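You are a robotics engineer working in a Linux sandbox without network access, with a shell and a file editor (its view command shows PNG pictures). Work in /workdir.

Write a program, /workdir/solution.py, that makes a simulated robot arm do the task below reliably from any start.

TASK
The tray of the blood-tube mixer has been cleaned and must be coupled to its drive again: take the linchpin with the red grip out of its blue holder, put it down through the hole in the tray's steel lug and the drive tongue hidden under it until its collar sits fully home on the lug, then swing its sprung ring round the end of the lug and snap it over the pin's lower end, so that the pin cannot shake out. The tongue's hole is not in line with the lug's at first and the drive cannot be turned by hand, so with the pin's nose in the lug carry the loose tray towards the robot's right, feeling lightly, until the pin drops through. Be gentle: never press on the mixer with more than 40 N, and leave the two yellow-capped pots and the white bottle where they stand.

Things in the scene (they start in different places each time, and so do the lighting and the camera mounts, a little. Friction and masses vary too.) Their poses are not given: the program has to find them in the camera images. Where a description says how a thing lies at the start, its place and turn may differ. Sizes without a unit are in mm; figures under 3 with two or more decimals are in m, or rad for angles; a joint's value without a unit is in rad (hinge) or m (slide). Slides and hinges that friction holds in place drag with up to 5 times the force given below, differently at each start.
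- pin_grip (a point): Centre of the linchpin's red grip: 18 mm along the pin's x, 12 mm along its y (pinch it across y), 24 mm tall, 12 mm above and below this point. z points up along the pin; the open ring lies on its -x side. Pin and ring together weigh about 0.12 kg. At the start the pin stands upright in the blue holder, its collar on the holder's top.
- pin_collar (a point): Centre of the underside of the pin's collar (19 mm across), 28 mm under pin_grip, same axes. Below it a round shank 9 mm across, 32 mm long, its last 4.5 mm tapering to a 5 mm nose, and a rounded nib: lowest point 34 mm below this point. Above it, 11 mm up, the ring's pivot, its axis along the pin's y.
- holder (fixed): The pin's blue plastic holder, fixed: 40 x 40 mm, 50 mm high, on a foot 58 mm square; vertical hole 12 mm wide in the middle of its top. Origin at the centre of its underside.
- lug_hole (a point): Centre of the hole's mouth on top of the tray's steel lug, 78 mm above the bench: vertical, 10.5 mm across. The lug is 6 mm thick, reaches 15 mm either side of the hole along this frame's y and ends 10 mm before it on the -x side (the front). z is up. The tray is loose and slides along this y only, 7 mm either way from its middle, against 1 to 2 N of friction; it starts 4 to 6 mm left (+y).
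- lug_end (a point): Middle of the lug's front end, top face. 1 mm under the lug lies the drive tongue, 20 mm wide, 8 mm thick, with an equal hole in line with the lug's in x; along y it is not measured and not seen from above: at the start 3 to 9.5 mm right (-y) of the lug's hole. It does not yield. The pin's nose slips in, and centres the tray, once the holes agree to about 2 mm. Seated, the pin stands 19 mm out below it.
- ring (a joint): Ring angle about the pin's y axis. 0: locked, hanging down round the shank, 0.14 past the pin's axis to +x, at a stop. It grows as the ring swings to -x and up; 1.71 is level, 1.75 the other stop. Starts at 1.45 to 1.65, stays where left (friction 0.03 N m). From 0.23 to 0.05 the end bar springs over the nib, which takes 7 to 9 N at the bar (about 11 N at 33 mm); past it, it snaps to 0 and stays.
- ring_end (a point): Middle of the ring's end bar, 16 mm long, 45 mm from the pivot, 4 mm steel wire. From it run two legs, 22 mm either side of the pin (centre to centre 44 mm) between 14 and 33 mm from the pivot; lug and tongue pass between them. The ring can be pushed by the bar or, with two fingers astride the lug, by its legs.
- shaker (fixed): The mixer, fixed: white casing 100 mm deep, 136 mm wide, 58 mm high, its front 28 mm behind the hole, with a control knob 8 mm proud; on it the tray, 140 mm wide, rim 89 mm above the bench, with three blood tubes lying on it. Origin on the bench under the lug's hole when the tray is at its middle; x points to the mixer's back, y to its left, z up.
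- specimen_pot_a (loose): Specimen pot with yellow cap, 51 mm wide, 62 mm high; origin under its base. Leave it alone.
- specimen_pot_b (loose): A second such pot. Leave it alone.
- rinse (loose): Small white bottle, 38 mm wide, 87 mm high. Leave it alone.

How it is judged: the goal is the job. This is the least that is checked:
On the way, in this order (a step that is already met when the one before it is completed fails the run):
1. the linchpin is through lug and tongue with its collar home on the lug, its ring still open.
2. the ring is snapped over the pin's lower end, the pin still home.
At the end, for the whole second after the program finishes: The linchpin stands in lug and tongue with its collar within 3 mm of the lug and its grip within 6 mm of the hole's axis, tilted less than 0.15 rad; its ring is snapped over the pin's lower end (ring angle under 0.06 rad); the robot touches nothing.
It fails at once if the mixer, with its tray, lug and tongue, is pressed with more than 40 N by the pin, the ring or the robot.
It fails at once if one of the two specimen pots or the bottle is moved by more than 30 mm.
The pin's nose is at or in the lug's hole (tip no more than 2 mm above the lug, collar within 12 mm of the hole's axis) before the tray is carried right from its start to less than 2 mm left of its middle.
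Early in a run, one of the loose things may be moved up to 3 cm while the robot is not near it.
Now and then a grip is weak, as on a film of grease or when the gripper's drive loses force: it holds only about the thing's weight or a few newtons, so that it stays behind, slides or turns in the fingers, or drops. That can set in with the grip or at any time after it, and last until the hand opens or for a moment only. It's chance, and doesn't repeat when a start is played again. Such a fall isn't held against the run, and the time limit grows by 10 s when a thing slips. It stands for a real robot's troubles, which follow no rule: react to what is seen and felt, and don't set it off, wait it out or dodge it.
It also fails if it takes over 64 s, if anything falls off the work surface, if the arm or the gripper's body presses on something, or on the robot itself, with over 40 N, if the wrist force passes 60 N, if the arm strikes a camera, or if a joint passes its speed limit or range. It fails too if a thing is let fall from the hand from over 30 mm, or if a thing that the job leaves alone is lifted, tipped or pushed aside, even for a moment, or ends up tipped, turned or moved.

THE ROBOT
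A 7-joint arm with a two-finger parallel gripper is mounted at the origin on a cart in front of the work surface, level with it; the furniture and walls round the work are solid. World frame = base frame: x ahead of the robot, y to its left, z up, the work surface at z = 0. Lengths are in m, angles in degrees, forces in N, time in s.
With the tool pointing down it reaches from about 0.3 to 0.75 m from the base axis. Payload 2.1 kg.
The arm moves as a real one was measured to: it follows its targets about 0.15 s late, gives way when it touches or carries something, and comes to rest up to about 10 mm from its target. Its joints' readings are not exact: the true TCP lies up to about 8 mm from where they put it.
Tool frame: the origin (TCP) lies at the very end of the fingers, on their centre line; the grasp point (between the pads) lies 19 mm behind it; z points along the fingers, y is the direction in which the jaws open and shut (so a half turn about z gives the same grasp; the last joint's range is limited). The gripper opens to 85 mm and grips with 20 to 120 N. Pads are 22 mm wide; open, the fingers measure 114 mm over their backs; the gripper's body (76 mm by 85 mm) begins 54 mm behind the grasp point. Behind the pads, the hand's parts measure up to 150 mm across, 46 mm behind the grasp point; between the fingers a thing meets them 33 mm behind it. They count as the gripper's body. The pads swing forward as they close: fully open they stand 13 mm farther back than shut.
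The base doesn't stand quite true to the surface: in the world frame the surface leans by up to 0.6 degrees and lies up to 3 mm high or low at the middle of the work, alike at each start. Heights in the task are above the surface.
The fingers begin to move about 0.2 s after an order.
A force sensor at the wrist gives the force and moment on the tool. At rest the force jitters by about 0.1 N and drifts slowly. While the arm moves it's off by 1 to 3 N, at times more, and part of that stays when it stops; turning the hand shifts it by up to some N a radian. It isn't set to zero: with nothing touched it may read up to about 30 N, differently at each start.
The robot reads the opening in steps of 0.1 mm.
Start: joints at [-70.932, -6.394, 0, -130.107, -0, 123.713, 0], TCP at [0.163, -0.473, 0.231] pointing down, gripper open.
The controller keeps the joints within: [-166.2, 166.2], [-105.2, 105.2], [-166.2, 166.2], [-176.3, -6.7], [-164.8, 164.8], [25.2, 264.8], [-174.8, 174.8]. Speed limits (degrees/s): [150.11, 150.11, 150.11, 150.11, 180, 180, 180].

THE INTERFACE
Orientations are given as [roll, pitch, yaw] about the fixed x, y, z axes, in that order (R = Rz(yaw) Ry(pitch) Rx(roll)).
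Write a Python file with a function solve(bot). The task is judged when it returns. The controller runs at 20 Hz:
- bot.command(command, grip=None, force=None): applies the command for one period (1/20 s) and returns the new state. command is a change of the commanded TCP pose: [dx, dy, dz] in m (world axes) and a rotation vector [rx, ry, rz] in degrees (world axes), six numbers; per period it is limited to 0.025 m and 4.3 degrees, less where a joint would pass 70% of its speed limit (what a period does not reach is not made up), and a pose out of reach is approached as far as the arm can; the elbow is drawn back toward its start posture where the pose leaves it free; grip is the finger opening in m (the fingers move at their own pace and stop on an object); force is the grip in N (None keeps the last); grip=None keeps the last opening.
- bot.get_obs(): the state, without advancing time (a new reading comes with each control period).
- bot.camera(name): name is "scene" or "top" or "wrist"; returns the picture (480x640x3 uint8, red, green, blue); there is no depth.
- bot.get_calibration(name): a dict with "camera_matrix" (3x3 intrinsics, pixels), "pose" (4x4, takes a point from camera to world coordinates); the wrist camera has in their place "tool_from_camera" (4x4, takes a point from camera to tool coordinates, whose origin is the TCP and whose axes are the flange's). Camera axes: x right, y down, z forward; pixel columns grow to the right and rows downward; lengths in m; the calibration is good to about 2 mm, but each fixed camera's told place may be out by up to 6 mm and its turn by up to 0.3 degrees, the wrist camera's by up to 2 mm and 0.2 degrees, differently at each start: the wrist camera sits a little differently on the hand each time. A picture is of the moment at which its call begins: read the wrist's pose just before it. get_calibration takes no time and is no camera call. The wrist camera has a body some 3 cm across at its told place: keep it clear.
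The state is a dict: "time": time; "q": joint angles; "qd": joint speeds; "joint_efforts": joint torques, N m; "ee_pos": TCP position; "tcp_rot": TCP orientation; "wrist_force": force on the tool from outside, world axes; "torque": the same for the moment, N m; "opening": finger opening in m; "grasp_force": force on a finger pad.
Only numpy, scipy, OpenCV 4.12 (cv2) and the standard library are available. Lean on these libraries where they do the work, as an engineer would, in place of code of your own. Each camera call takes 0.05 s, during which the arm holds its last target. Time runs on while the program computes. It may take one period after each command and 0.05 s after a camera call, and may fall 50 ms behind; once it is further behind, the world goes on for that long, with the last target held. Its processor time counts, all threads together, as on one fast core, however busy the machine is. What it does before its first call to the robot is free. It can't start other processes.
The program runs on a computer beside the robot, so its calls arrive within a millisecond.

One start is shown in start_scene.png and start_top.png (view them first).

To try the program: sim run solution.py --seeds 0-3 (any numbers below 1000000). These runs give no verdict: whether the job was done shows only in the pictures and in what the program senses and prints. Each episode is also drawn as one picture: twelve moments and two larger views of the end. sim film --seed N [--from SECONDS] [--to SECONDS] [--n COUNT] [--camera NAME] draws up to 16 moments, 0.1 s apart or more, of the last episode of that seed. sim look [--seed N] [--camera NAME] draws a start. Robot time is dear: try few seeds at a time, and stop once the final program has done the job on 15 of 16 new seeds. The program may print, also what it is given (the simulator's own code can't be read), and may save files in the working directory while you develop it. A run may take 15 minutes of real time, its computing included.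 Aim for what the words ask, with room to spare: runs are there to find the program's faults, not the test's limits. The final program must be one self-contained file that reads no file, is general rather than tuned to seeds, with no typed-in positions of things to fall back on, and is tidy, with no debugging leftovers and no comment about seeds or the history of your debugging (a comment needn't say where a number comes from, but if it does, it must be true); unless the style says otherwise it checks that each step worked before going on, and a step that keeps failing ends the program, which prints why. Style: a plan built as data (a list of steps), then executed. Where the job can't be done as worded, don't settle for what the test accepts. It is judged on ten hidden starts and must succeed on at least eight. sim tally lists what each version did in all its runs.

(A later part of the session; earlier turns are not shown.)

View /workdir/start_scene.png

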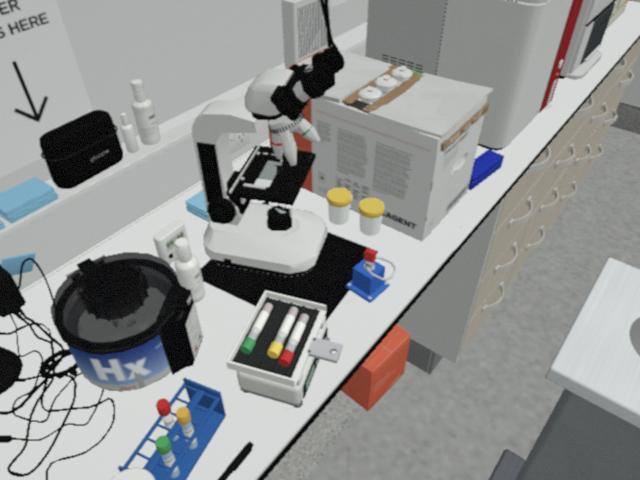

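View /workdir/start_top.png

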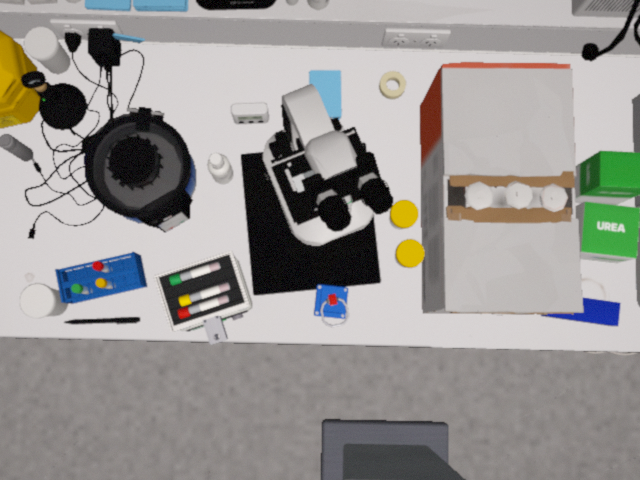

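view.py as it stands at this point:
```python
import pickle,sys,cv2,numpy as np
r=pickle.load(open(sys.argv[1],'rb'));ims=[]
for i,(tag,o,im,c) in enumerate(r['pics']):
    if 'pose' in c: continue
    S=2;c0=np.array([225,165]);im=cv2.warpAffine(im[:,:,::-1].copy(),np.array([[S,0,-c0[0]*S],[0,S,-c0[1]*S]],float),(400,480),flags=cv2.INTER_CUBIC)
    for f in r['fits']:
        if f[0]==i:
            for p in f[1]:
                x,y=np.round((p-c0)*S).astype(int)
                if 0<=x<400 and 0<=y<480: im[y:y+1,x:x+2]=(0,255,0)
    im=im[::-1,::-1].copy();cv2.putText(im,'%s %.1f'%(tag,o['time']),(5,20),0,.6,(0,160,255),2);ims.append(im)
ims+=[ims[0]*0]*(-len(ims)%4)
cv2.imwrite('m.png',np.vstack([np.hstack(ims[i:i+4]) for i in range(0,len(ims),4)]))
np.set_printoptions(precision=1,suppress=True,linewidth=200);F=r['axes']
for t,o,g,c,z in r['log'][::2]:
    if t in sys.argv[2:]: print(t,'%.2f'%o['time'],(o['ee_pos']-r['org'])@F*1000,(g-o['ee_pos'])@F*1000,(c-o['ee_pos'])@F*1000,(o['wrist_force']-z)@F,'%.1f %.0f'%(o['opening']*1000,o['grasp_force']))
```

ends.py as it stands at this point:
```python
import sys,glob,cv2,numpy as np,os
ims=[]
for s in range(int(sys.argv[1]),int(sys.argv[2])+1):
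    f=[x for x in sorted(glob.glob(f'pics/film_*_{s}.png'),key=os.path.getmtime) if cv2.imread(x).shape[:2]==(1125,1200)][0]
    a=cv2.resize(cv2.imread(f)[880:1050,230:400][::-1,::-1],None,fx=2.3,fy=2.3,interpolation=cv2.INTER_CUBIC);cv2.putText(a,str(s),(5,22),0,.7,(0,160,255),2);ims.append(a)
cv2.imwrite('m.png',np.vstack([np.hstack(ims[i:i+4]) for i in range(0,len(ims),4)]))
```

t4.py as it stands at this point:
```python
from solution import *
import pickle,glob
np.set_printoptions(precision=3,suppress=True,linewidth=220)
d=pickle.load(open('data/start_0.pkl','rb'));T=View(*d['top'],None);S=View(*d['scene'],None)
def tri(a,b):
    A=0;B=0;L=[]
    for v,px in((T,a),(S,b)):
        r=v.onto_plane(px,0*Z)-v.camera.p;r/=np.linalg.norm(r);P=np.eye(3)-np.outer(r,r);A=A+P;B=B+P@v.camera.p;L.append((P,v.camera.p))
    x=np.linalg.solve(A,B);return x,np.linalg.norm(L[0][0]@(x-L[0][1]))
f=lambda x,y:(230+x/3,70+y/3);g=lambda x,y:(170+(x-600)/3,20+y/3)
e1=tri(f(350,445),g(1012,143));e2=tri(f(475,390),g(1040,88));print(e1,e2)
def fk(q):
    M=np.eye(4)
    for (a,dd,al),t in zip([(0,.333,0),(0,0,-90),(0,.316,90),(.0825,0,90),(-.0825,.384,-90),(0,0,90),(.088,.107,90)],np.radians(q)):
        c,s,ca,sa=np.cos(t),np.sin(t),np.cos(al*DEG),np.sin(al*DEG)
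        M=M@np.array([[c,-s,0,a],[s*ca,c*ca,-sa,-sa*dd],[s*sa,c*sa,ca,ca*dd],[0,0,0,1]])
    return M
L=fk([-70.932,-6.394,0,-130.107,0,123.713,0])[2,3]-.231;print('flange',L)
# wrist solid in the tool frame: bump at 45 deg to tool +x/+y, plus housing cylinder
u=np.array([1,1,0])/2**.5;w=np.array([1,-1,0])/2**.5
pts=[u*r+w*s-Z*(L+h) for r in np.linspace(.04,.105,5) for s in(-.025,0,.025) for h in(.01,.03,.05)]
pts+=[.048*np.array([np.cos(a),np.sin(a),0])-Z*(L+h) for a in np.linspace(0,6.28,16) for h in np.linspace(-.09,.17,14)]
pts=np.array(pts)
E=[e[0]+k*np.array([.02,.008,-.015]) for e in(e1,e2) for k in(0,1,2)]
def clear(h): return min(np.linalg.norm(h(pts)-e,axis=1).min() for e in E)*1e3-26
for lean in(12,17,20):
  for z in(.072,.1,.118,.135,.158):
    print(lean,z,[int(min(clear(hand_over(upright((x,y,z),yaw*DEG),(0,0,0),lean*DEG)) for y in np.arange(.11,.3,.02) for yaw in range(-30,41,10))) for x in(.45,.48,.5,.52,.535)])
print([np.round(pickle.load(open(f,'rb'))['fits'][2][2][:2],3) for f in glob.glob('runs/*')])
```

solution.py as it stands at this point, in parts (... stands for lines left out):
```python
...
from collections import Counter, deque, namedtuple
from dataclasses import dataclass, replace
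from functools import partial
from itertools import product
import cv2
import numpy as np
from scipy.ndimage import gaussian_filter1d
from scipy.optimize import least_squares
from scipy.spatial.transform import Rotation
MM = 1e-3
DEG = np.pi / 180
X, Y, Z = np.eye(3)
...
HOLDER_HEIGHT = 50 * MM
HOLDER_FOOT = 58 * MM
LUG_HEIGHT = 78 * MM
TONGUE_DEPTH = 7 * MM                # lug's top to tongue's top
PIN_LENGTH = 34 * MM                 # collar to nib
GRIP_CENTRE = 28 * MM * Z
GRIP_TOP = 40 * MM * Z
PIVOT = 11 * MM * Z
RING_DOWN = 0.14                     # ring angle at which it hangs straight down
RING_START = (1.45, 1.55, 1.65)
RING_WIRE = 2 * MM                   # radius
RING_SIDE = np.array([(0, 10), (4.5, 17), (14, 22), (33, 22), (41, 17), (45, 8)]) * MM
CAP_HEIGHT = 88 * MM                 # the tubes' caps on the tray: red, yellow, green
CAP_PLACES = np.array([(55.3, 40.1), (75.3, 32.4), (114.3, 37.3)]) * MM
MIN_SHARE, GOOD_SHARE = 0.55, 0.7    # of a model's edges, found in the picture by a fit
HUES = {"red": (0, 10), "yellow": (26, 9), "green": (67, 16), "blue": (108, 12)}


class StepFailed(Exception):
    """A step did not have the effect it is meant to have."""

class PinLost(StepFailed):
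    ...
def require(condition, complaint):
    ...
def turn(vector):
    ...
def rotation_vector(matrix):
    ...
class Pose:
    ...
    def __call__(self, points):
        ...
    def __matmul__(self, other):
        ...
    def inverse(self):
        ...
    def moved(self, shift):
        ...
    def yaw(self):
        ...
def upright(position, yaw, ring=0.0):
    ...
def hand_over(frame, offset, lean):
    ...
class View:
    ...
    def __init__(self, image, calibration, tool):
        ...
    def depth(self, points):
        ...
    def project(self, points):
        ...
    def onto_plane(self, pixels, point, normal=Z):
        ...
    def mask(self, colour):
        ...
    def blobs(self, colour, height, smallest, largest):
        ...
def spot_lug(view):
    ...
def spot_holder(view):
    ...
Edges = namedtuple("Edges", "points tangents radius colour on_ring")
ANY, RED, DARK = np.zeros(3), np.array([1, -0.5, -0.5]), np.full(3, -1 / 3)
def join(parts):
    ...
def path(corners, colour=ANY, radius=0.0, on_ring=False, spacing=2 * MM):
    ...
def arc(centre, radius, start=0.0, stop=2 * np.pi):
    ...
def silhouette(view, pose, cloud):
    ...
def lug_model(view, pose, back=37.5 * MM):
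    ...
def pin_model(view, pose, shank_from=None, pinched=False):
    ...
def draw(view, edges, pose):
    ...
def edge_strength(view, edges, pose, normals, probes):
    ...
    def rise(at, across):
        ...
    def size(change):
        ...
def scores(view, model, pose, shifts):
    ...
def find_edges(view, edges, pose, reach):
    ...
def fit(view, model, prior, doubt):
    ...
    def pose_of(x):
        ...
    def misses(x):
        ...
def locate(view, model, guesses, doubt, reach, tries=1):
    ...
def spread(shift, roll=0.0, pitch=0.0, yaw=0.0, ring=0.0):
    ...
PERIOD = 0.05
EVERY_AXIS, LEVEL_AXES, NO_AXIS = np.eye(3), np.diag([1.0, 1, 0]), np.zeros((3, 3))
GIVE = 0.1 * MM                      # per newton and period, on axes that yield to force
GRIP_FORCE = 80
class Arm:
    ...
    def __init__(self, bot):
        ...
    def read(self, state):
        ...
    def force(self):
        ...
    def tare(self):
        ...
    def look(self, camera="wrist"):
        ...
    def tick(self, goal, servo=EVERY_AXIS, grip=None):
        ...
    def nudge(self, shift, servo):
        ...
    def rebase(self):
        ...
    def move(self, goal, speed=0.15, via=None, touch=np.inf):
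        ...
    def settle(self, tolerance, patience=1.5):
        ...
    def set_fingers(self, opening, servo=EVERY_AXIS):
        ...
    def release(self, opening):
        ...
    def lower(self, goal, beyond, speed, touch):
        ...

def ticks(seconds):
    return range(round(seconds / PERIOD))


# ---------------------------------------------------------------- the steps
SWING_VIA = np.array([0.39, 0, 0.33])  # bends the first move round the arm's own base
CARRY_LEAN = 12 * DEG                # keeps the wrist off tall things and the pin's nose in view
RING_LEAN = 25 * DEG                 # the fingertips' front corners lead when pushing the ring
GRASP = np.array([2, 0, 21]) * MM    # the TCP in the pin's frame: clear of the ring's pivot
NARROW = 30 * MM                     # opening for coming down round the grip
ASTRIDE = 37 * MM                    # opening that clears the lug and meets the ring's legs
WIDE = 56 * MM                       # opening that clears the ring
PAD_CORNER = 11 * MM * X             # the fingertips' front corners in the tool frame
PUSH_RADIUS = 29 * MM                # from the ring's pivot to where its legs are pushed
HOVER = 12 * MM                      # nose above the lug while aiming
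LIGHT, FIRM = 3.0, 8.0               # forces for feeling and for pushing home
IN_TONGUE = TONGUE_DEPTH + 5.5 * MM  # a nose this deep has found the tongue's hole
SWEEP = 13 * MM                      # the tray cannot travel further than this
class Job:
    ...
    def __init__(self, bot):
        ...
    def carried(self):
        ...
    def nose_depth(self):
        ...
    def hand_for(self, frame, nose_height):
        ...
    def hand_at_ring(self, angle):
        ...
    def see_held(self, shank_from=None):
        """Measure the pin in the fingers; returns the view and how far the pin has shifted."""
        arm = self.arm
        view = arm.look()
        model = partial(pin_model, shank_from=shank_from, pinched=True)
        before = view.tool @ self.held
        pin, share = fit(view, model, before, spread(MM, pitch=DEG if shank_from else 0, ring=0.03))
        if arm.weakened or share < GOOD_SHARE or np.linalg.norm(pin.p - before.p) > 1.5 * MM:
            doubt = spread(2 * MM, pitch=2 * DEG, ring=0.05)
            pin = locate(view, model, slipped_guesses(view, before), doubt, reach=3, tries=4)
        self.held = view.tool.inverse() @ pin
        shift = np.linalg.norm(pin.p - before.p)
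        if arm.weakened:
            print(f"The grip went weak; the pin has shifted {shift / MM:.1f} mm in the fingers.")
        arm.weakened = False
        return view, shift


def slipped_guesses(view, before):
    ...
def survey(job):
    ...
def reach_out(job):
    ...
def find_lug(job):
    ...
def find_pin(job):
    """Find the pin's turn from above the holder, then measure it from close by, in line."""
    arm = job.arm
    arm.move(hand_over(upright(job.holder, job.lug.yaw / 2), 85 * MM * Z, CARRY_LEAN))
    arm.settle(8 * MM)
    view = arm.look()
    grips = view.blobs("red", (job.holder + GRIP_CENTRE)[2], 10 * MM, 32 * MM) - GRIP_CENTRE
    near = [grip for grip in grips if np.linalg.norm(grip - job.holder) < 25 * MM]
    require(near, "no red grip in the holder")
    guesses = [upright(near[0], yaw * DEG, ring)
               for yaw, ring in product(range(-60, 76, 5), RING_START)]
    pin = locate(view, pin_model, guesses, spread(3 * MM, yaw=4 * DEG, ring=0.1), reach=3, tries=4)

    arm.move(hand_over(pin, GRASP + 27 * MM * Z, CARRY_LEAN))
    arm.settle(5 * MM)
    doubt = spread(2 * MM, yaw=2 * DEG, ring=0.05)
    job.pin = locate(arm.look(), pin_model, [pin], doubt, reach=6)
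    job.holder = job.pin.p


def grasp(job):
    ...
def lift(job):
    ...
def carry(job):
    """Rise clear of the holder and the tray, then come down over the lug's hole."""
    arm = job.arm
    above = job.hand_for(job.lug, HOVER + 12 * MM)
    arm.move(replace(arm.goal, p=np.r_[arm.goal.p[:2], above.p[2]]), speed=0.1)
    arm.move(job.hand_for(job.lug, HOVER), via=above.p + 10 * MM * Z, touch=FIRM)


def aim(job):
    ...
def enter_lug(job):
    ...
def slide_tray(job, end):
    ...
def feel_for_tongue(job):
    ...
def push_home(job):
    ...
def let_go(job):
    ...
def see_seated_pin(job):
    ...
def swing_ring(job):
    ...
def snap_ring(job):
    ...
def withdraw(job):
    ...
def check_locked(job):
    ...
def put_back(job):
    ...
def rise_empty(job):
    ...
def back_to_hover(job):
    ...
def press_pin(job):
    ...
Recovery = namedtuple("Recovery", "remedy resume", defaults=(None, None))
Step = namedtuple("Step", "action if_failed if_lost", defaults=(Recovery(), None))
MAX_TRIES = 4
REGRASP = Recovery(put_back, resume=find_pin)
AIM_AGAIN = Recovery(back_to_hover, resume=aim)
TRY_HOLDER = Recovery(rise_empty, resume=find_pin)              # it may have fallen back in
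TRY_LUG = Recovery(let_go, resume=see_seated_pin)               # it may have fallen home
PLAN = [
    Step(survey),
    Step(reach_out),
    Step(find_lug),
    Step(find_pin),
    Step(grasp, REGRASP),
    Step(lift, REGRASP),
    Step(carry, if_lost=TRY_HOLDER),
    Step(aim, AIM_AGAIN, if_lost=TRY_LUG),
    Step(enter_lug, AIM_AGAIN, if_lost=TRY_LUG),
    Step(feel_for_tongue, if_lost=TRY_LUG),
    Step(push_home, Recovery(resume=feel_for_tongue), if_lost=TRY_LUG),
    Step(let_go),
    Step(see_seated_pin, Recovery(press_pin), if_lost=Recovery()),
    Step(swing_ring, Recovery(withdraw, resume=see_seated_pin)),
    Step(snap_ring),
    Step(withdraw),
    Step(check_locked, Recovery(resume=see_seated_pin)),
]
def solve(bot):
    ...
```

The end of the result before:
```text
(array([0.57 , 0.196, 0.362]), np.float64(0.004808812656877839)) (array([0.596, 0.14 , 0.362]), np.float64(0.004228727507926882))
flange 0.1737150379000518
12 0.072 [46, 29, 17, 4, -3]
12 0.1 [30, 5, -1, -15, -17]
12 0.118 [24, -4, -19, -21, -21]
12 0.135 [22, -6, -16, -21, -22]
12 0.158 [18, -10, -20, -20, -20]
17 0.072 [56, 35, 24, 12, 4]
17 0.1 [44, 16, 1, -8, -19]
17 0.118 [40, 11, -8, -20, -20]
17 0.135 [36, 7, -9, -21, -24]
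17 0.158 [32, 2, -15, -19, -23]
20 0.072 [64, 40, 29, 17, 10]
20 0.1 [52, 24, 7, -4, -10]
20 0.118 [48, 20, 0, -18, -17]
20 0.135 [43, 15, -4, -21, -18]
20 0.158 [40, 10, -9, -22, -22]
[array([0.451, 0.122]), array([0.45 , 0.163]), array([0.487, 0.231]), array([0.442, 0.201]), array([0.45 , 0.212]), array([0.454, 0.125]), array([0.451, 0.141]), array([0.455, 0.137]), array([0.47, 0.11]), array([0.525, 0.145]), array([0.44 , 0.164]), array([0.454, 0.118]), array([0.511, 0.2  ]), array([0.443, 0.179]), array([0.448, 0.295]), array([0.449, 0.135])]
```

```bash
cd /workdir; cat > t5.py <<'E'
exec(open('t4.py').read().split('for lean in')[0])
import os
def pose(o): return Pose(o['ee_pos'],Rotation.from_euler('xyz',o['tcp_rot'],degrees=True).as_matrix())
if __name__=='__main__':
  for f in sorted(glob.glob('runs/*')):
    r=pickle.load(open(f,'rb'));c={}
    for l in r['log'][::2]: c[l[0]]=min(c.get(l[0],999),int(clear(pose(l[1]))))
    ft=r['fits'][2];print(f,ft[2][:2],int(Pose(*ft[2:]).yaw/DEG),{k:v for k,v in c.items() if v<35})
  r=pickle.load(open(glob.glob('runs/21744*')[0],'rb'));cal=r['pics'][0][3];im=cv2.imread('pics/part_1_105.png');print(im.shape)
  w=im.shape[1]//2;h=im.shape[0]//2;out=[]
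  for t,(a,b) in((6.5,(0,0)),(10.5,(h,0))):
    o=min(r['log'],key=lambda l:abs(l[1]['time']-t))[1];v=View(r['pics'][0][2],cal,None)
    x=cv2.resize(im[a:a+h,b:b+w],(1920,1440),interpolation=cv2.INTER_CUBIC)
    for p in v.project(pose(o)(pts[:45])): cv2.circle(x,tuple((p*3).astype(int)),2,(0,0,255),-1)
    for e in E: cv2.circle(x,tuple((v.project(e)*3).astype(int)),int(3*.026*765/v.depth(e)),(0,255,0),1)
    out.append(x[400:1000,850:1450])
  cv2.imwrite('m.png',np.hstack(out))
E
python3 t5.py
```

View /workdir/m.png

```text
(array([0.57 , 0.196, 0.362]), np.float64(0.004808812656877839)) (array([0.596, 0.14 , 0.362]), np.float64(0.004228727507926882))
flange 0.1737150379000518
runs/20340_446_389.pkl [0.487 0.231] -7 {'find_pin': -6, 'grasp': 31, 'carry': 17}
runs/20343_427_367.pkl [0.44  0.164] 0 {}
runs/20418_405_355.pkl [0.45  0.163] 31 {}
runs/20419_405_321.pkl [0.451 0.141] 3 {}
runs/20421_468_408.pkl [0.454 0.118] 26 {'find_pin': 21, 'carry': 23}
runs/20441_413_376.pkl [0.449 0.135] 35 {}
runs/20470_464_402.pkl [0.442 0.201] 13 {'find_pin': 33}
runs/20475_420_397.pkl [0.443 0.179] -25 {}
runs/21094_481_357.pkl [0.448 0.295] 3 {'reach_out': 34}
runs/21095_393_362.pkl [0.454 0.125] -8 {}
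runs/21096_457_315.pkl [0.45  0.212] 3 {'find_pin': 22}
runs/21100_477_362.pkl [0.455 0.137] -24 {'find_pin': 11}
runs/21174_406_334.pkl [0.47 0.11] -3 {'find_pin': 32}
runs/21269_427_333.pkl [0.511 0.2  ] 38 {'find_pin': -6, 'grasp': -7, 'lift': 1, 'carry': -19}
runs/21385_411_356.pkl [0.451 0.122] -2 {}
runs/21744_437_395.pkl [0.525 0.145] -29 {'find_pin': -11, 'grasp': 19, 'lift': 20, 'carry': 16}
(900, 1200, 3)
```

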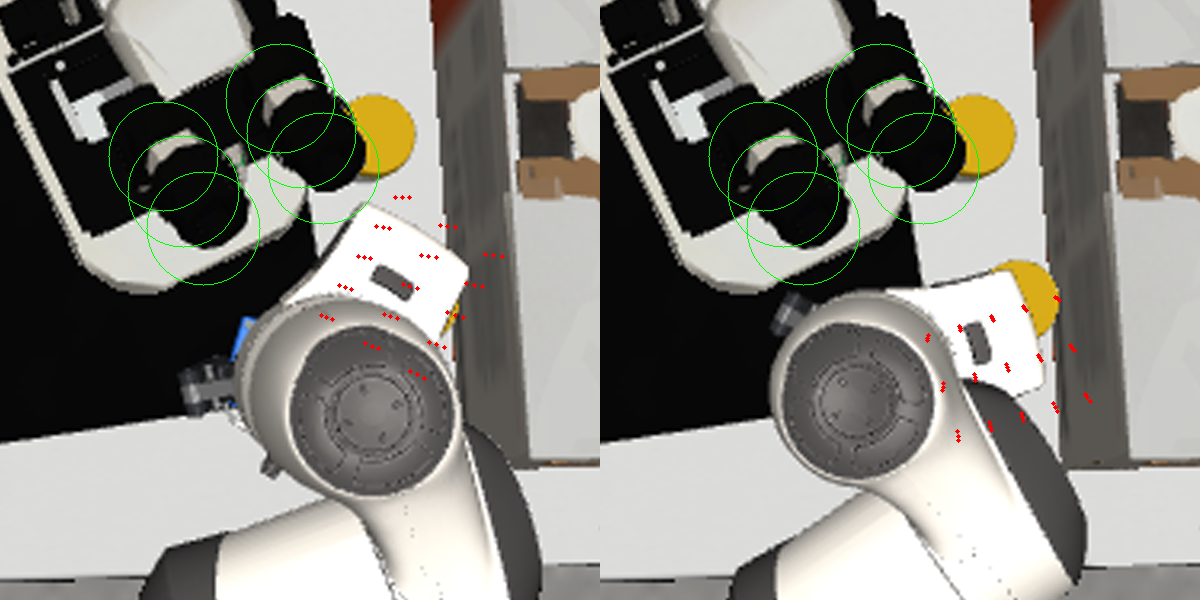

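```bash
cd /workdir; python3 - <<'E'
def rep(a,b):
    global s
    assert s.count(a)==1,(s.count(a),a); s=s.replace(a,b)
s=open('part1.py').read()
rep("0.55, 0.7    #","0.55, 0.75   #")
open('part1.py','w').write(s)
s=open('part2.py').read()
rep("CARRY_LEAN = 12 * DEG ","CARRY_LEAN = 16 * DEG ")
rep("GRASP = np.array([2, 0, 21]) * MM    # the TCP","STAND_BACK = -30 * MM * X            # towards the robot, away from tall things behind the holder\nGRASP = np.array([2, 0, 23]) * MM    # the TCP")
rep("arm.move(hand_over(upright(job.holder, job.lug.yaw / 2), 85 * MM * Z, CARRY_LEAN))","arm.move(hand_over(upright(job.holder, 0), 75 * MM * Z + STAND_BACK, CARRY_LEAN))")
rep("GRASP + 27 * MM * Z, CARRY_LEAN","GRASP + 25 * MM * Z, CARRY_LEAN")
rep('''    arm.move(replace(arm.goal, p=np.r_[arm.goal.p[:2], above.p[2]]), speed=0.1)
''','''    risen = np.r_[arm.goal.p[:2], above.p[2]]
    arm.move(replace(arm.goal, p=risen + STAND_BACK), speed=0.12, via=risen)
''')
rep('''        pin, share = fit(view, model, before, spread(MM, pitch=DEG if shank_from else 0, ring=0.03))
''','''        doubt = spread(MM, 0.3 * DEG, DEG if shank_from else 0, 0.5 * DEG, 0.03)
        pin, share = fit(view, model, before, doubt)
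''')
open('part2.py','w').write(s)
E
cat part1.py part2.py > solution.py
sed -i 's/np.linspace(.04,.105,5) for s in(-.025,0,.025)/np.linspace(.04,.092,5) for s in(-.027,0,.027)/; s/for k in(0,1,2)\]/for k in(.3,1,2)]/; s/\*1e3-26/*1e3-23/' t4.py
cat > t6.py <<'E'
exec(open('t4.py').read().split('for lean in')[0])
class F(Arm):
    def __init__(s,g): s.goal=g;s.zero=np.zeros(3);s.readings=[s.zero];s.c=999
    def tick(s,g,*a,**k): s.goal=g;s.c=min(s.c,clear(g))
    def take(s): c,s.c=s.c,999;return c
W={}
for hx,hy,py,(lx,ly,lyaw) in product((.5,.525),(.12,.16,.2,.25),(-30,10,38),((.5,.31,30),(.49,.4,30),(.41,.36,15))):
    if hx>.51 and hy>.21: continue
    j=Job.__new__(Job);j.arm=a=F(Pose(np.array([.163,-.473,.231]),turn(-70.9*DEG*Z)@turn(np.pi*X)));j.lug=upright((lx,ly,.078),lyaw*DEG);pin=upright((hx,hy,.05),py*DEG);r={}
    reach_out(j);r['reach']=a.take()
    a.move(hand_over(upright(pin.p,0),75*MM*Z+STAND_BACK,CARRY_LEAN));r['look1']=a.take()
    a.move(hand_over(pin,GRASP+25*MM*Z,CARRY_LEAN));r['look2']=a.take()
    a.move(hand_over(pin,GRASP,CARRY_LEAN));j.held=a.goal.inverse()@pin;a.move(a.goal.moved(.02*Z));r['grasp']=a.take()
    carry(j);r['carry']=a.take()
    for k,v in r.items():
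        if v<W.get((k,hx),(999,))[0]: W[k,hx]=(round(v),hy,py,lx,ly)
for k,v in W.items(): print(k,v)
E
python3 t6.py | tail -10
```

```text
('reach', 0.5) (24, 0.25, 38, 0.5, 0.31)
('look1', 0.5) (23, 0.12, 38, 0.5, 0.31)
('look2', 0.5) (20, 0.2, 38, 0.5, 0.31)
('grasp', 0.5) (21, 0.25, 38, 0.41, 0.36)
('carry', 0.5) (13, 0.25, 38, 0.41, 0.36)
('reach', 0.525) (24, 0.2, 38, 0.5, 0.31)
('look1', 0.525) (13, 0.12, -30, 0.5, 0.31)
('look2', 0.525) (8, 0.2, 38, 0.41, 0.36)
('grasp', 0.525) (8, 0.2, 38, 0.5, 0.31)
('carry', 0.525) (-4, 0.2, 38, 0.5, 0.31)
```

```bash
cd /workdir; sed -i 's/STAND_BACK = -30/STAND_BACK = -42/' part2.py; cat part1.py part2.py > solution.py; python3 t6.py | tail -10; cat solution.py hook.py > dev.py; for s in 32 105 22; do sim run dev.py --seeds $s | grep -v -e survey -e reach_out -e drawn; done; python3 t5.py | tail -4; python3 view.py $(ls -t runs/*.pkl | sed -n 3p)
```

View /workdir/m.png

```text
('reach', 0.5) (24, 0.25, 38, 0.5, 0.31)
('look1', 0.5) (26, 0.12, -30, 0.5, 0.31)
('look2', 0.5) (20, 0.2, 38, 0.5, 0.31)
('grasp', 0.5) (21, 0.25, 38, 0.41, 0.36)
('carry', 0.5) (13, 0.25, 38, 0.5, 0.31)
('reach', 0.525) (24, 0.2, 38, 0.5, 0.31)
('look1', 0.525) (18, 0.12, 38, 0.5, 0.31)
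('look2', 0.525) (8, 0.2, 38, 0.41, 0.36)
('grasp', 0.525) (8, 0.2, 38, 0.5, 0.31)
('carry', 0.525) (-3, 0.2, 38, 0.5, 0.31)
seed 32: ran (29.72 s, 0.38 s of it while the program computed)
  peaks (forces smoothed over 0.04 s; joint_speed as a share of its limit): {'wrist_N': 11.96, 'joint_speed': 0.5}
  printed:
      find_lug         t=4.1 Fmax 7.1 F [ 2.6 -2.9  5.5] lug [425.8 337.1  83.5] 19.1 sh 0.91,0.90
      find_pin         t=7.2 Fmax 8.0 F [ 3.  -3.   5.1] pin [510.6 200.8  57.5] 38.2 ring 1.49 sh 0.85
      grasp            t=8.9 Fmax 3.5 F [-0.3 -0.5  1.4] held [-9.5 -0.7 20.2] p-16.0 o9.7 sq81 sh 0.97
      lift             t=10.0 Fmax 5.0 F [-0.9  0.2 -1.4] held [-9.7 -0.7 20.1] p-16.0 o9.7 sq80 sh 0.92
      carry            t=11.9 Fmax 3.3 F [-0.6 -0.3 -0.9]
      aim              t=12.3 Fmax 1.9 F [-0.2 -0.5 -0.9] held [-9.6 -0.6 20.1] p-15.7 o9.7 sq80 nose [ 0.8 -0.4 11.9] lug [426.  337.3  84.2] 19.1 sh 0.90,1.00
      enter_lug        t=14.8 Fmax 2.7 F [-1.5  0.1  2.2] held [-9.5 -0.6 20.5] p-15.7 o9.7 sq81 nose [ 0.7 -0.2 -8.2] sh 0.89
      feel_for_tongue  t=16.9 Fmax 8.4 F [1.2 0.7 0.7] held [-9.3 -0.6 20.7] p-15.7 o9.7 sq80 nose [ -1.2  -4.9 -13. ] sh 0.83
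      push_home        t=18.8 Fmax 7.5 F [-1.3 -0.2  7.4] held [-9.5 -0.6 20.2] p-15.7 o9.7 sq81 nose [  0.1  -0.1 -34. ] sh 0.90
      let_go           t=19.3 Fmax 8.1 F [-0.1  0.1  1.1] pin [426.5 333.   85.2] 19.1 ring 0.00
      see_seated_pin   t=20.7 Fmax 1.6 F [ 0.1 -0.   1.1] pin [426.4 333.1  84.3] 19.0 ring 1.50 sh 0.86,0.86,0.86
      swing_ring       t=22.7 Fmax 5.7 F [-5.7 -0.4  0.7]
      snap_ring        t=25.0 Fmax 14.1 F [-14.    0.3  -1.9] togo [-3.9  0.1 -2.1]
      withdraw         t=26.4 Fmax 12.1 F [-0.   0.   0.2]
      check_locked     t=28.4 Fmax 0.7 F [-0.1  0.  -0.1] pin [426.6 333.2  84.3] 19.1 ring -0.01 sh 0.91,0.86,0.87
    The pin is home and its ring is locked (seen at -0.01 rad).
    runs/21997_426_332.pkl
1 run
seed 105: ran (32.42 s, 0.62 s of it while the program computed)
  peaks (forces smoothed over 0.04 s; joint_speed as a share of its limit): {'wrist_N': 13.63, 'joint_speed': 0.41}
  printed:
      find_lug         t=4.7 Fmax 4.8 F [1.8 0.3 4.4] lug [434.8 402.2  83.9] 22.6 sh 0.92,0.91
      find_pin         t=8.1 Fmax 6.2 F [2.9 1.1 4.5] pin [525.  145.   56.8] -30.0 ring 1.48 sh 0.92
      grasp            t=10.2 Fmax 13.3 F [-3.5  0.6  4.6] held [-10.5  -2.   20.8] p-15.0 o9.7 sq79 sh 0.95,0.94,0.94,0.75,0.94
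      lift             t=11.2 Fmax 5.0 F [-1.8 -0.4 -1.8] held [-10.5  -2.   20.8] p-15.0 o9.7 sq79 sh 0.91
      carry            t=13.9 Fmax 3.0 F [-0.9 -0.8 -1.6]
      aim              t=14.2 Fmax 2.5 F [-1.6 -1.2 -1.5] held [-10.7  -1.9  20.7] p-15.8 o9.7 sq79 nose [-4.8 -4.4 11.7] lug [435.3 402.3  84.5] 22.6 sh 0.90,0.91
      enter_lug        t=16.8 Fmax 2.4 F [-0.8  0.2  2.2] held [-10.7  -2.   20.8] p-15.8 o9.7 sq79 nose [-0.1  0.1 -8. ] sh 0.86
      feel_for_tongue  t=19.1 Fmax 6.9 F [1.6 0.3 0.3] held [-10.4  -2.1  21.4] p-15.8 o9.7 sq79 nose [ -1.7  -6.7 -13. ] sh 0.89
      push_home        t=21.1 Fmax 7.3 F [-1.1 -0.3  7.2] held [-10.6  -2.   20.8] p-15.8 o9.7 sq79 nose [  0.1  -0.1 -34. ] sh 0.92
      let_go           t=21.6 Fmax 7.6 F [0.  0.  1.4] pin [437.  396.5  85.2] 22.6 ring 0.00
      see_seated_pin   t=23.1 Fmax 1.9 F [-0.2  0.3  0.8] pin [436.4 396.9  84.3] 23.1 ring 1.48 sh 0.87,0.86,0.86
      swing_ring       t=25.1 Fmax 2.8 F [-2.3 -0.5  0.1]
      snap_ring        t=27.6 Fmax 13.4 F [-13.3  -0.9   1.3] togo [-3.2  0.  -0.8]
      withdraw         t=29.1 Fmax 13.7 F [-0.2 -0.5 -0.2]
      check_locked     t=31.1 Fmax 1.0 F [ 0.2 -0.2 -0.4] pin [436.3 397.2  83.9] 22.7 ring -0.01 sh 0.92,0.91,0.85
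    The pin is home and its ring is locked (seen at -0.01 rad).
    runs/22062_436_396.pkl
1 run
seed 22: ran (28.97 s, 0.38 s of it while the program computed)
  peaks (forces smoothed over 0.04 s; joint_speed as a share of its limit): {'wrist_N': 13.57, 'joint_speed': 0.33}
  printed:
      find_lug         t=4.3 Fmax 16.5 F [ -5.4  -6.6 -13.5] lug [480.4 359.5  83.4] 25.1 sh 0.94,0.94
      find_pin         t=6.7 Fmax 17.0 F [ -5.8  -6.5 -13.5] pin [448.  295.3  56.6] 3.4 ring 1.46 sh 0.89
      grasp            t=8.5 Fmax 3.7 F [-0.4  0.   1. ] held [-9.  -0.9 20.6] p-16.0 o9.8 sq80 sh 0.96
      lift             t=9.6 Fmax 5.4 F [-1.2 -0.2 -1.7] held [-8.9 -0.9 20.8] p-16.0 o9.8 sq80 sh 0.94
      carry            t=11.2 Fmax 3.2 F [ 1.1  0.2 -2.3]
      aim              t=11.7 Fmax 2.2 F [ 0.  -0.  -1.5] held [-8.8 -1.  20.8] p-15.8 o9.8 sq80 nose [-1.3 -3.3 10.4] lug [480.4 359.7  84. ] 25.1 sh 0.90,0.97
      enter_lug        t=14.2 Fmax 2.5 F [-0.6  0.2  2.4] held [-8.8 -1.  21.3] p-15.8 o9.8 sq80 nose [ 0.4  0.4 -8.3] sh 0.90
      feel_for_tongue  t=15.6 Fmax 5.0 F [0.5 0.7 0.4] held [-8.8 -1.  21.3] p-15.8 o9.8 sq80 nose [ -1.1  -4.5 -12.8] sh 0.84
      push_home        t=17.6 Fmax 7.9 F [-1.5 -0.3  7.7] held [-8.8 -1.  20.8] p-15.8 o9.8 sq81 nose [  0.2   0.1 -34. ] sh 0.87
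      let_go           t=18.1 Fmax 8.4 F [-0.1  0.1  1.4] pin [482.1 356.6  85. ] 25.1 ring 0.00
      see_seated_pin   t=19.6 Fmax 2.3 F [0.2 0.1 1.2] pin [481.1 357.3  84.4] 25.0 ring 1.46 sh 0.86,0.87,0.87
      swing_ring       t=21.6 Fmax 2.2 F [-2.   0.   0.1]
      snap_ring        t=24.1 Fmax 13.1 F [-13.1  -0.1   1.1] togo [-2.2 -0.3 -1.1]
      withdraw         t=25.7 Fmax 13.7 F [-0.2 -0.2  0.1]
      check_locked     t=27.7 Fmax 0.8 F [-0.2 -0.1  0.3] pin [480.7 357.9  84.2] 24.9 ring -0.02 sh 0.94,0.89,0.93
    The pin is home and its ring is locked (seen at -0.02 rad).
    runs/22130_482_356.pkl
1 run
runs/21997_426_332.pkl [0.511 0.201] 38 {'find_pin': 7, 'grasp': 7, 'lift': 13, 'carry': 4}
runs/22062_436_396.pkl [0.525 0.145] -30 {}
runs/22130_482_356.pkl [0.448 0.295] 3 {}
(900, 1200, 3)
```

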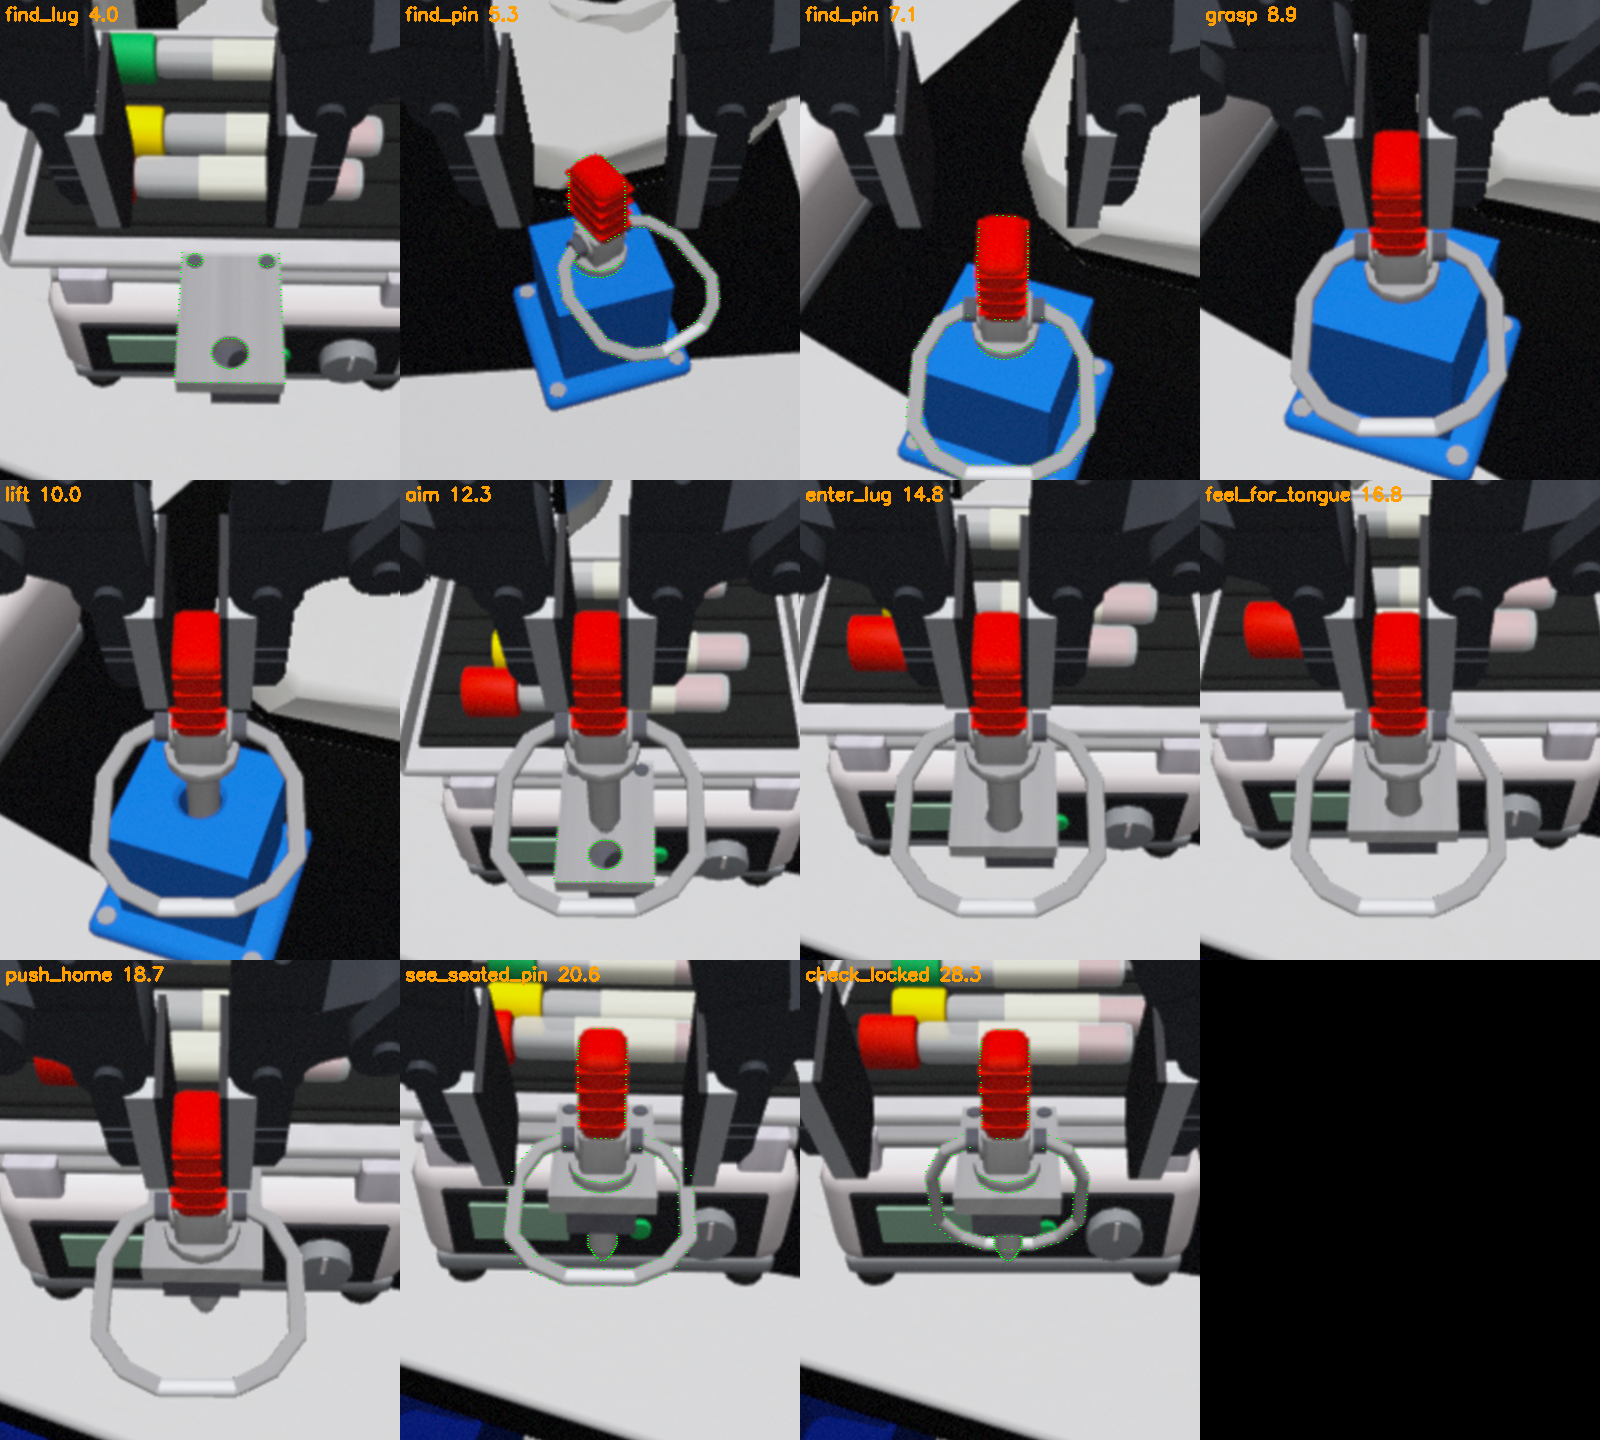

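```bash
cd /workdir; awk 'length>100{print "long line "FNR}' solution.py; md5sum solution.py; sim run solution.py --seeds 200-207 | grep -v -e drawn -e printed
```

```text
96a57115229850284139ce09245685d3  solution.py
seed 200: ran (29.73 s, 0.38 s of it while the program computed)
  peaks (forces smoothed over 0.04 s; joint_speed as a share of its limit): {'wrist_N': 13.73, 'joint_speed': 0.46}
    The pin is home and its ring is locked (seen at -0.01 rad).
seed 201: ran (30.22 s, 0.38 s of it while the program computed)
  peaks (forces smoothed over 0.04 s; joint_speed as a share of its limit): {'wrist_N': 13.42, 'joint_speed': 0.36}
    The pin is home and its ring is locked (seen at -0.02 rad).
seed 202: ran (34.38 s, 0.53 s of it while the program computed)
  peaks (forces smoothed over 0.04 s; joint_speed as a share of its limit): {'wrist_N': 17.12, 'joint_speed': 0.4}
    lift: the grip has gone weak
    The pin is home and its ring is locked (seen at -0.02 rad).
seed 203: ran (30.59 s, 0.39 s of it while the program computed)
  peaks (forces smoothed over 0.04 s; joint_speed as a share of its limit): {'wrist_N': 11.61, 'joint_speed': 0.48}
    The pin is home and its ring is locked (seen at 0.00 rad).
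seed 204: ran (31.82 s, 0.42 s of it while the program computed)
  peaks (forces smoothed over 0.04 s; joint_speed as a share of its limit): {'wrist_N': 14.54, 'joint_speed': 0.42}
    The pin is home and its ring is locked (seen at 0.00 rad).
seed 205: ran (30.68 s, 0.38 s of it while the program computed)
  peaks (forces smoothed over 0.04 s; joint_speed as a share of its limit): {'wrist_N': 11.74, 'joint_speed': 0.56}
    The pin is home and its ring is locked (seen at -0.01 rad).
seed 206: ran (30.92 s, 0.37 s of it while the program computed)
  peaks (forces smoothed over 0.04 s; joint_speed as a share of its limit): {'wrist_N': 13.39, 'joint_speed': 0.39}
    The pin is home and its ring is locked (seen at -0.01 rad).
seed 207: ran (31.39 s, 0.44 s of it while the program computed)
  peaks (forces smoothed over 0.04 s; joint_speed as a share of its limit): {'wrist_N': 13.68, 'joint_speed': 0.33}
    The pin is home and its ring is locked (seen at -0.01 rad).
8 run
```

```bash
cd /workdir; sim run solution.py --seeds 208-215 | grep -v -e drawn -e printed; python3 ends.py 200 215; sim tally | tail -8
```

View /workdir/m.png

```text
seed 208: ran (31.94 s, 0.59 s of it while the program computed)
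  peaks (forces smoothed over 0.04 s; joint_speed as a share of its limit): {'wrist_N': 14.22, 'joint_speed': 0.43}
    The pin is home and its ring is locked (seen at -0.00 rad).
seed 209: ran (30.04 s, 0.49 s of it while the program computed)
  peaks (forces smoothed over 0.04 s; joint_speed as a share of its limit): {'wrist_N': 14.13, 'joint_speed': 0.41}
    The pin is home and its ring is locked (seen at -0.02 rad).
seed 210: ran (31.32 s, 0.57 s of it while the program computed)
  peaks (forces smoothed over 0.04 s; joint_speed as a share of its limit): {'wrist_N': 13.72, 'joint_speed': 0.52}
    The pin is home and its ring is locked (seen at -0.02 rad).
seed 211: ran (28.65 s, 0.4 s of it while the program computed)
  peaks (forces smoothed over 0.04 s; joint_speed as a share of its limit): {'wrist_N': 14.64, 'joint_speed': 0.4}
    The pin is home and its ring is locked (seen at -0.02 rad).
seed 212: ran (30.1 s, 0.4 s of it while the program computed)
  peaks (forces smoothed over 0.04 s; joint_speed as a share of its limit): {'wrist_N': 13.65, 'joint_speed': 0.55}
    The pin is home and its ring is locked (seen at 0.00 rad).
seed 213: ran (30.72 s, 0.57 s of it while the program computed)
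  peaks (forces smoothed over 0.04 s; joint_speed as a share of its limit): {'wrist_N': 14.52, 'joint_speed': 0.42}
    The pin is home and its ring is locked (seen at -0.01 rad).
seed 214: ran (31.5 s, 0.35 s of it while the program computed)
  peaks (forces smoothed over 0.04 s; joint_speed as a share of its limit): {'wrist_N': 13.78, 'joint_speed': 0.46}
    The pin is home and its ring is locked (seen at -0.01 rad).
seed 215: ran (30.58 s, 0.58 s of it while the program computed)
  peaks (forces smoothed over 0.04 s; joint_speed as a share of its limit): {'wrist_N': 14.17, 'joint_speed': 0.41}
    The pin is home and its ring is locked (seen at -0.02 rad).
8 run
version 9, dev.py: 4 runs, on seeds 20-23; peak wrist force 14 N, highest fall 0 mm, largest shift of a thing to be left alone 0 mm
version 10, f1.py: 1 runs, on seeds 31; peak wrist force 4 N, highest fall 807 mm, largest shift of a thing to be left alone 0 mm
version 11, f2.py: 1 runs, on seeds 32; peak wrist force 12 N, highest fall 0 mm, largest shift of a thing to be left alone 0 mm
version 12, f3.py: 1 runs, on seeds 33; peak wrist force 14 N, highest fall 0 mm, largest shift of a thing to be left alone 0 mm
version 13, solution.py: 8 runs, on seeds 100-107; peak wrist force 14 N, highest fall 0 mm, largest shift of a thing to be left alone 0 mm
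version 14, dev.py: 1 runs, on seeds 105; peak wrist force 14 N, highest fall 0 mm, largest shift of a thing to be left alone 0 mm
version 15, dev.py: 3 runs, on seeds 22,32,105; peak wrist force 14 N, highest fall 0 mm, largest shift of a thing to be left alone 0 mm
version 16, solution.py as it stands: 16 runs, on seeds 200-215; peak wrist force 17 N, highest fall 0 mm, largest shift of a thing to be left alone 0 mm
```

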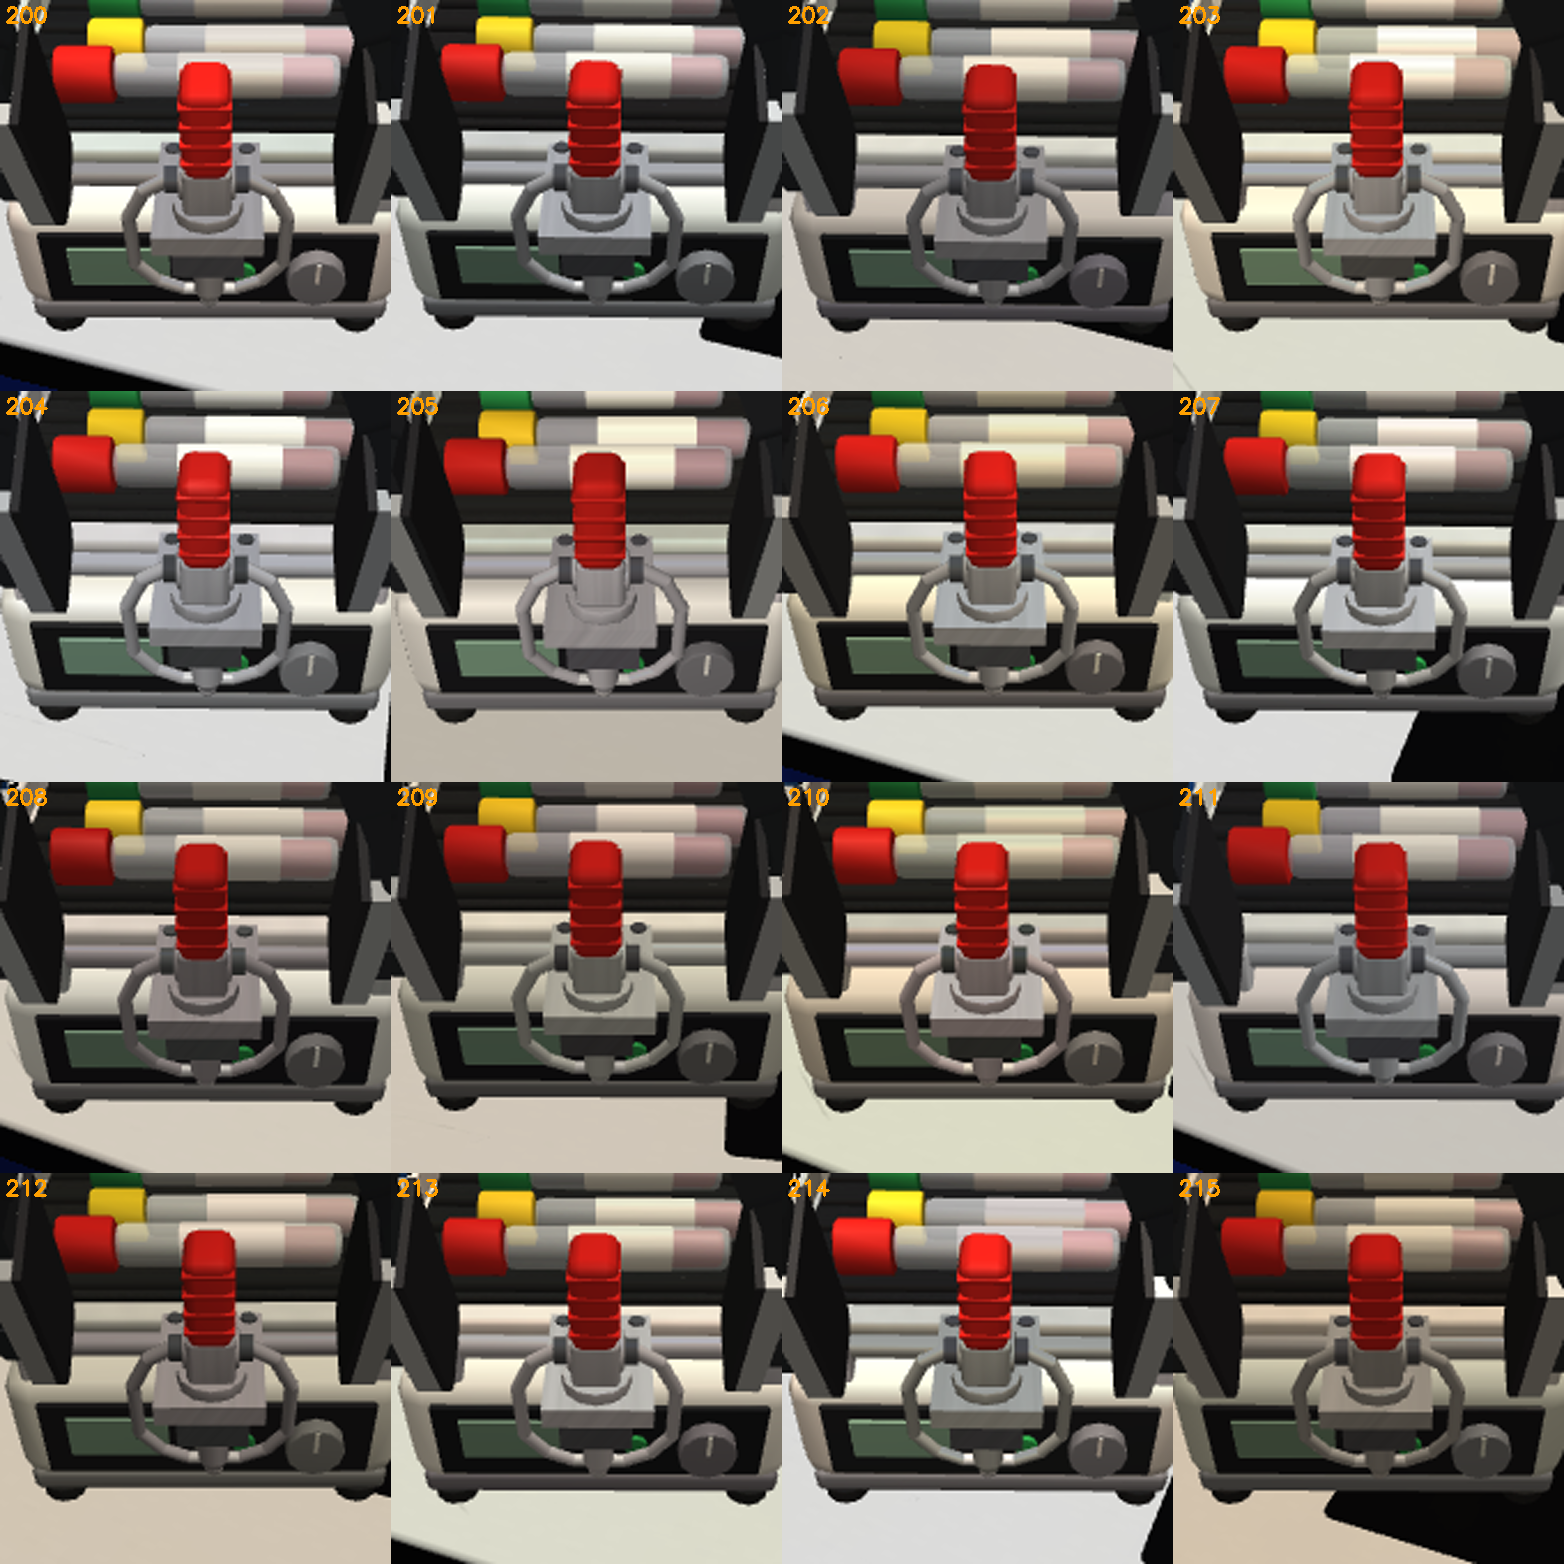

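```bash
cd /workdir; sim tally; md5sum solution.py; grep -n -i -e seed -e pickle -e 'open(' -e debug solution.py
```

```text
versions 1-4: 4 runs
version 5, p0.py: 11 runs, on seeds 1-11; peak wrist force 0 N, highest fall 0 mm, largest shift of a thing to be left alone 0 mm
version 6, dev.py: 2 runs, on seeds 1-2; peak wrist force 14 N, highest fall 0 mm, largest shift of a thing to be left alone 0 mm
version 7, dev.py: 6 runs, on seeds 3-8; peak wrist force 15 N, highest fall 0 mm, largest shift of a thing to be left alone 0 mm
version 8, drop.py: 8 runs, on seeds 20-27; peak wrist force 5 N, highest fall 850 mm, largest shift of a thing to be left alone 0 mm
version 9, dev.py: 4 runs, on seeds 20-23; peak wrist force 14 N, highest fall 0 mm, largest shift of a thing to be left alone 0 mm
version 10, f1.py: 1 runs, on seeds 31; peak wrist force 4 N, highest fall 807 mm, largest shift of a thing to be left alone 0 mm
version 11, f2.py: 1 runs, on seeds 32; peak wrist force 12 N, highest fall 0 mm, largest shift of a thing to be left alone 0 mm
version 12, f3.py: 1 runs, on seeds 33; peak wrist force 14 N, highest fall 0 mm, largest shift of a thing to be left alone 0 mm
version 13, solution.py: 8 runs, on seeds 100-107; peak wrist force 14 N, highest fall 0 mm, largest shift of a thing to be left alone 0 mm
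version 14, dev.py: 1 runs, on seeds 105; peak wrist force 14 N, highest fall 0 mm, largest shift of a thing to be left alone 0 mm
version 15, dev.py: 3 runs, on seeds 22,32,105; peak wrist force 14 N, highest fall 0 mm, largest shift of a thing to be left alone 0 mm
version 16, solution.py as it stands: 16 runs, on seeds 200-215; peak wrist force 17 N, highest fall 0 mm, largest shift of a thing to be left alone 0 mm
96a57115229850284139ce09245685d3  solution.py
```

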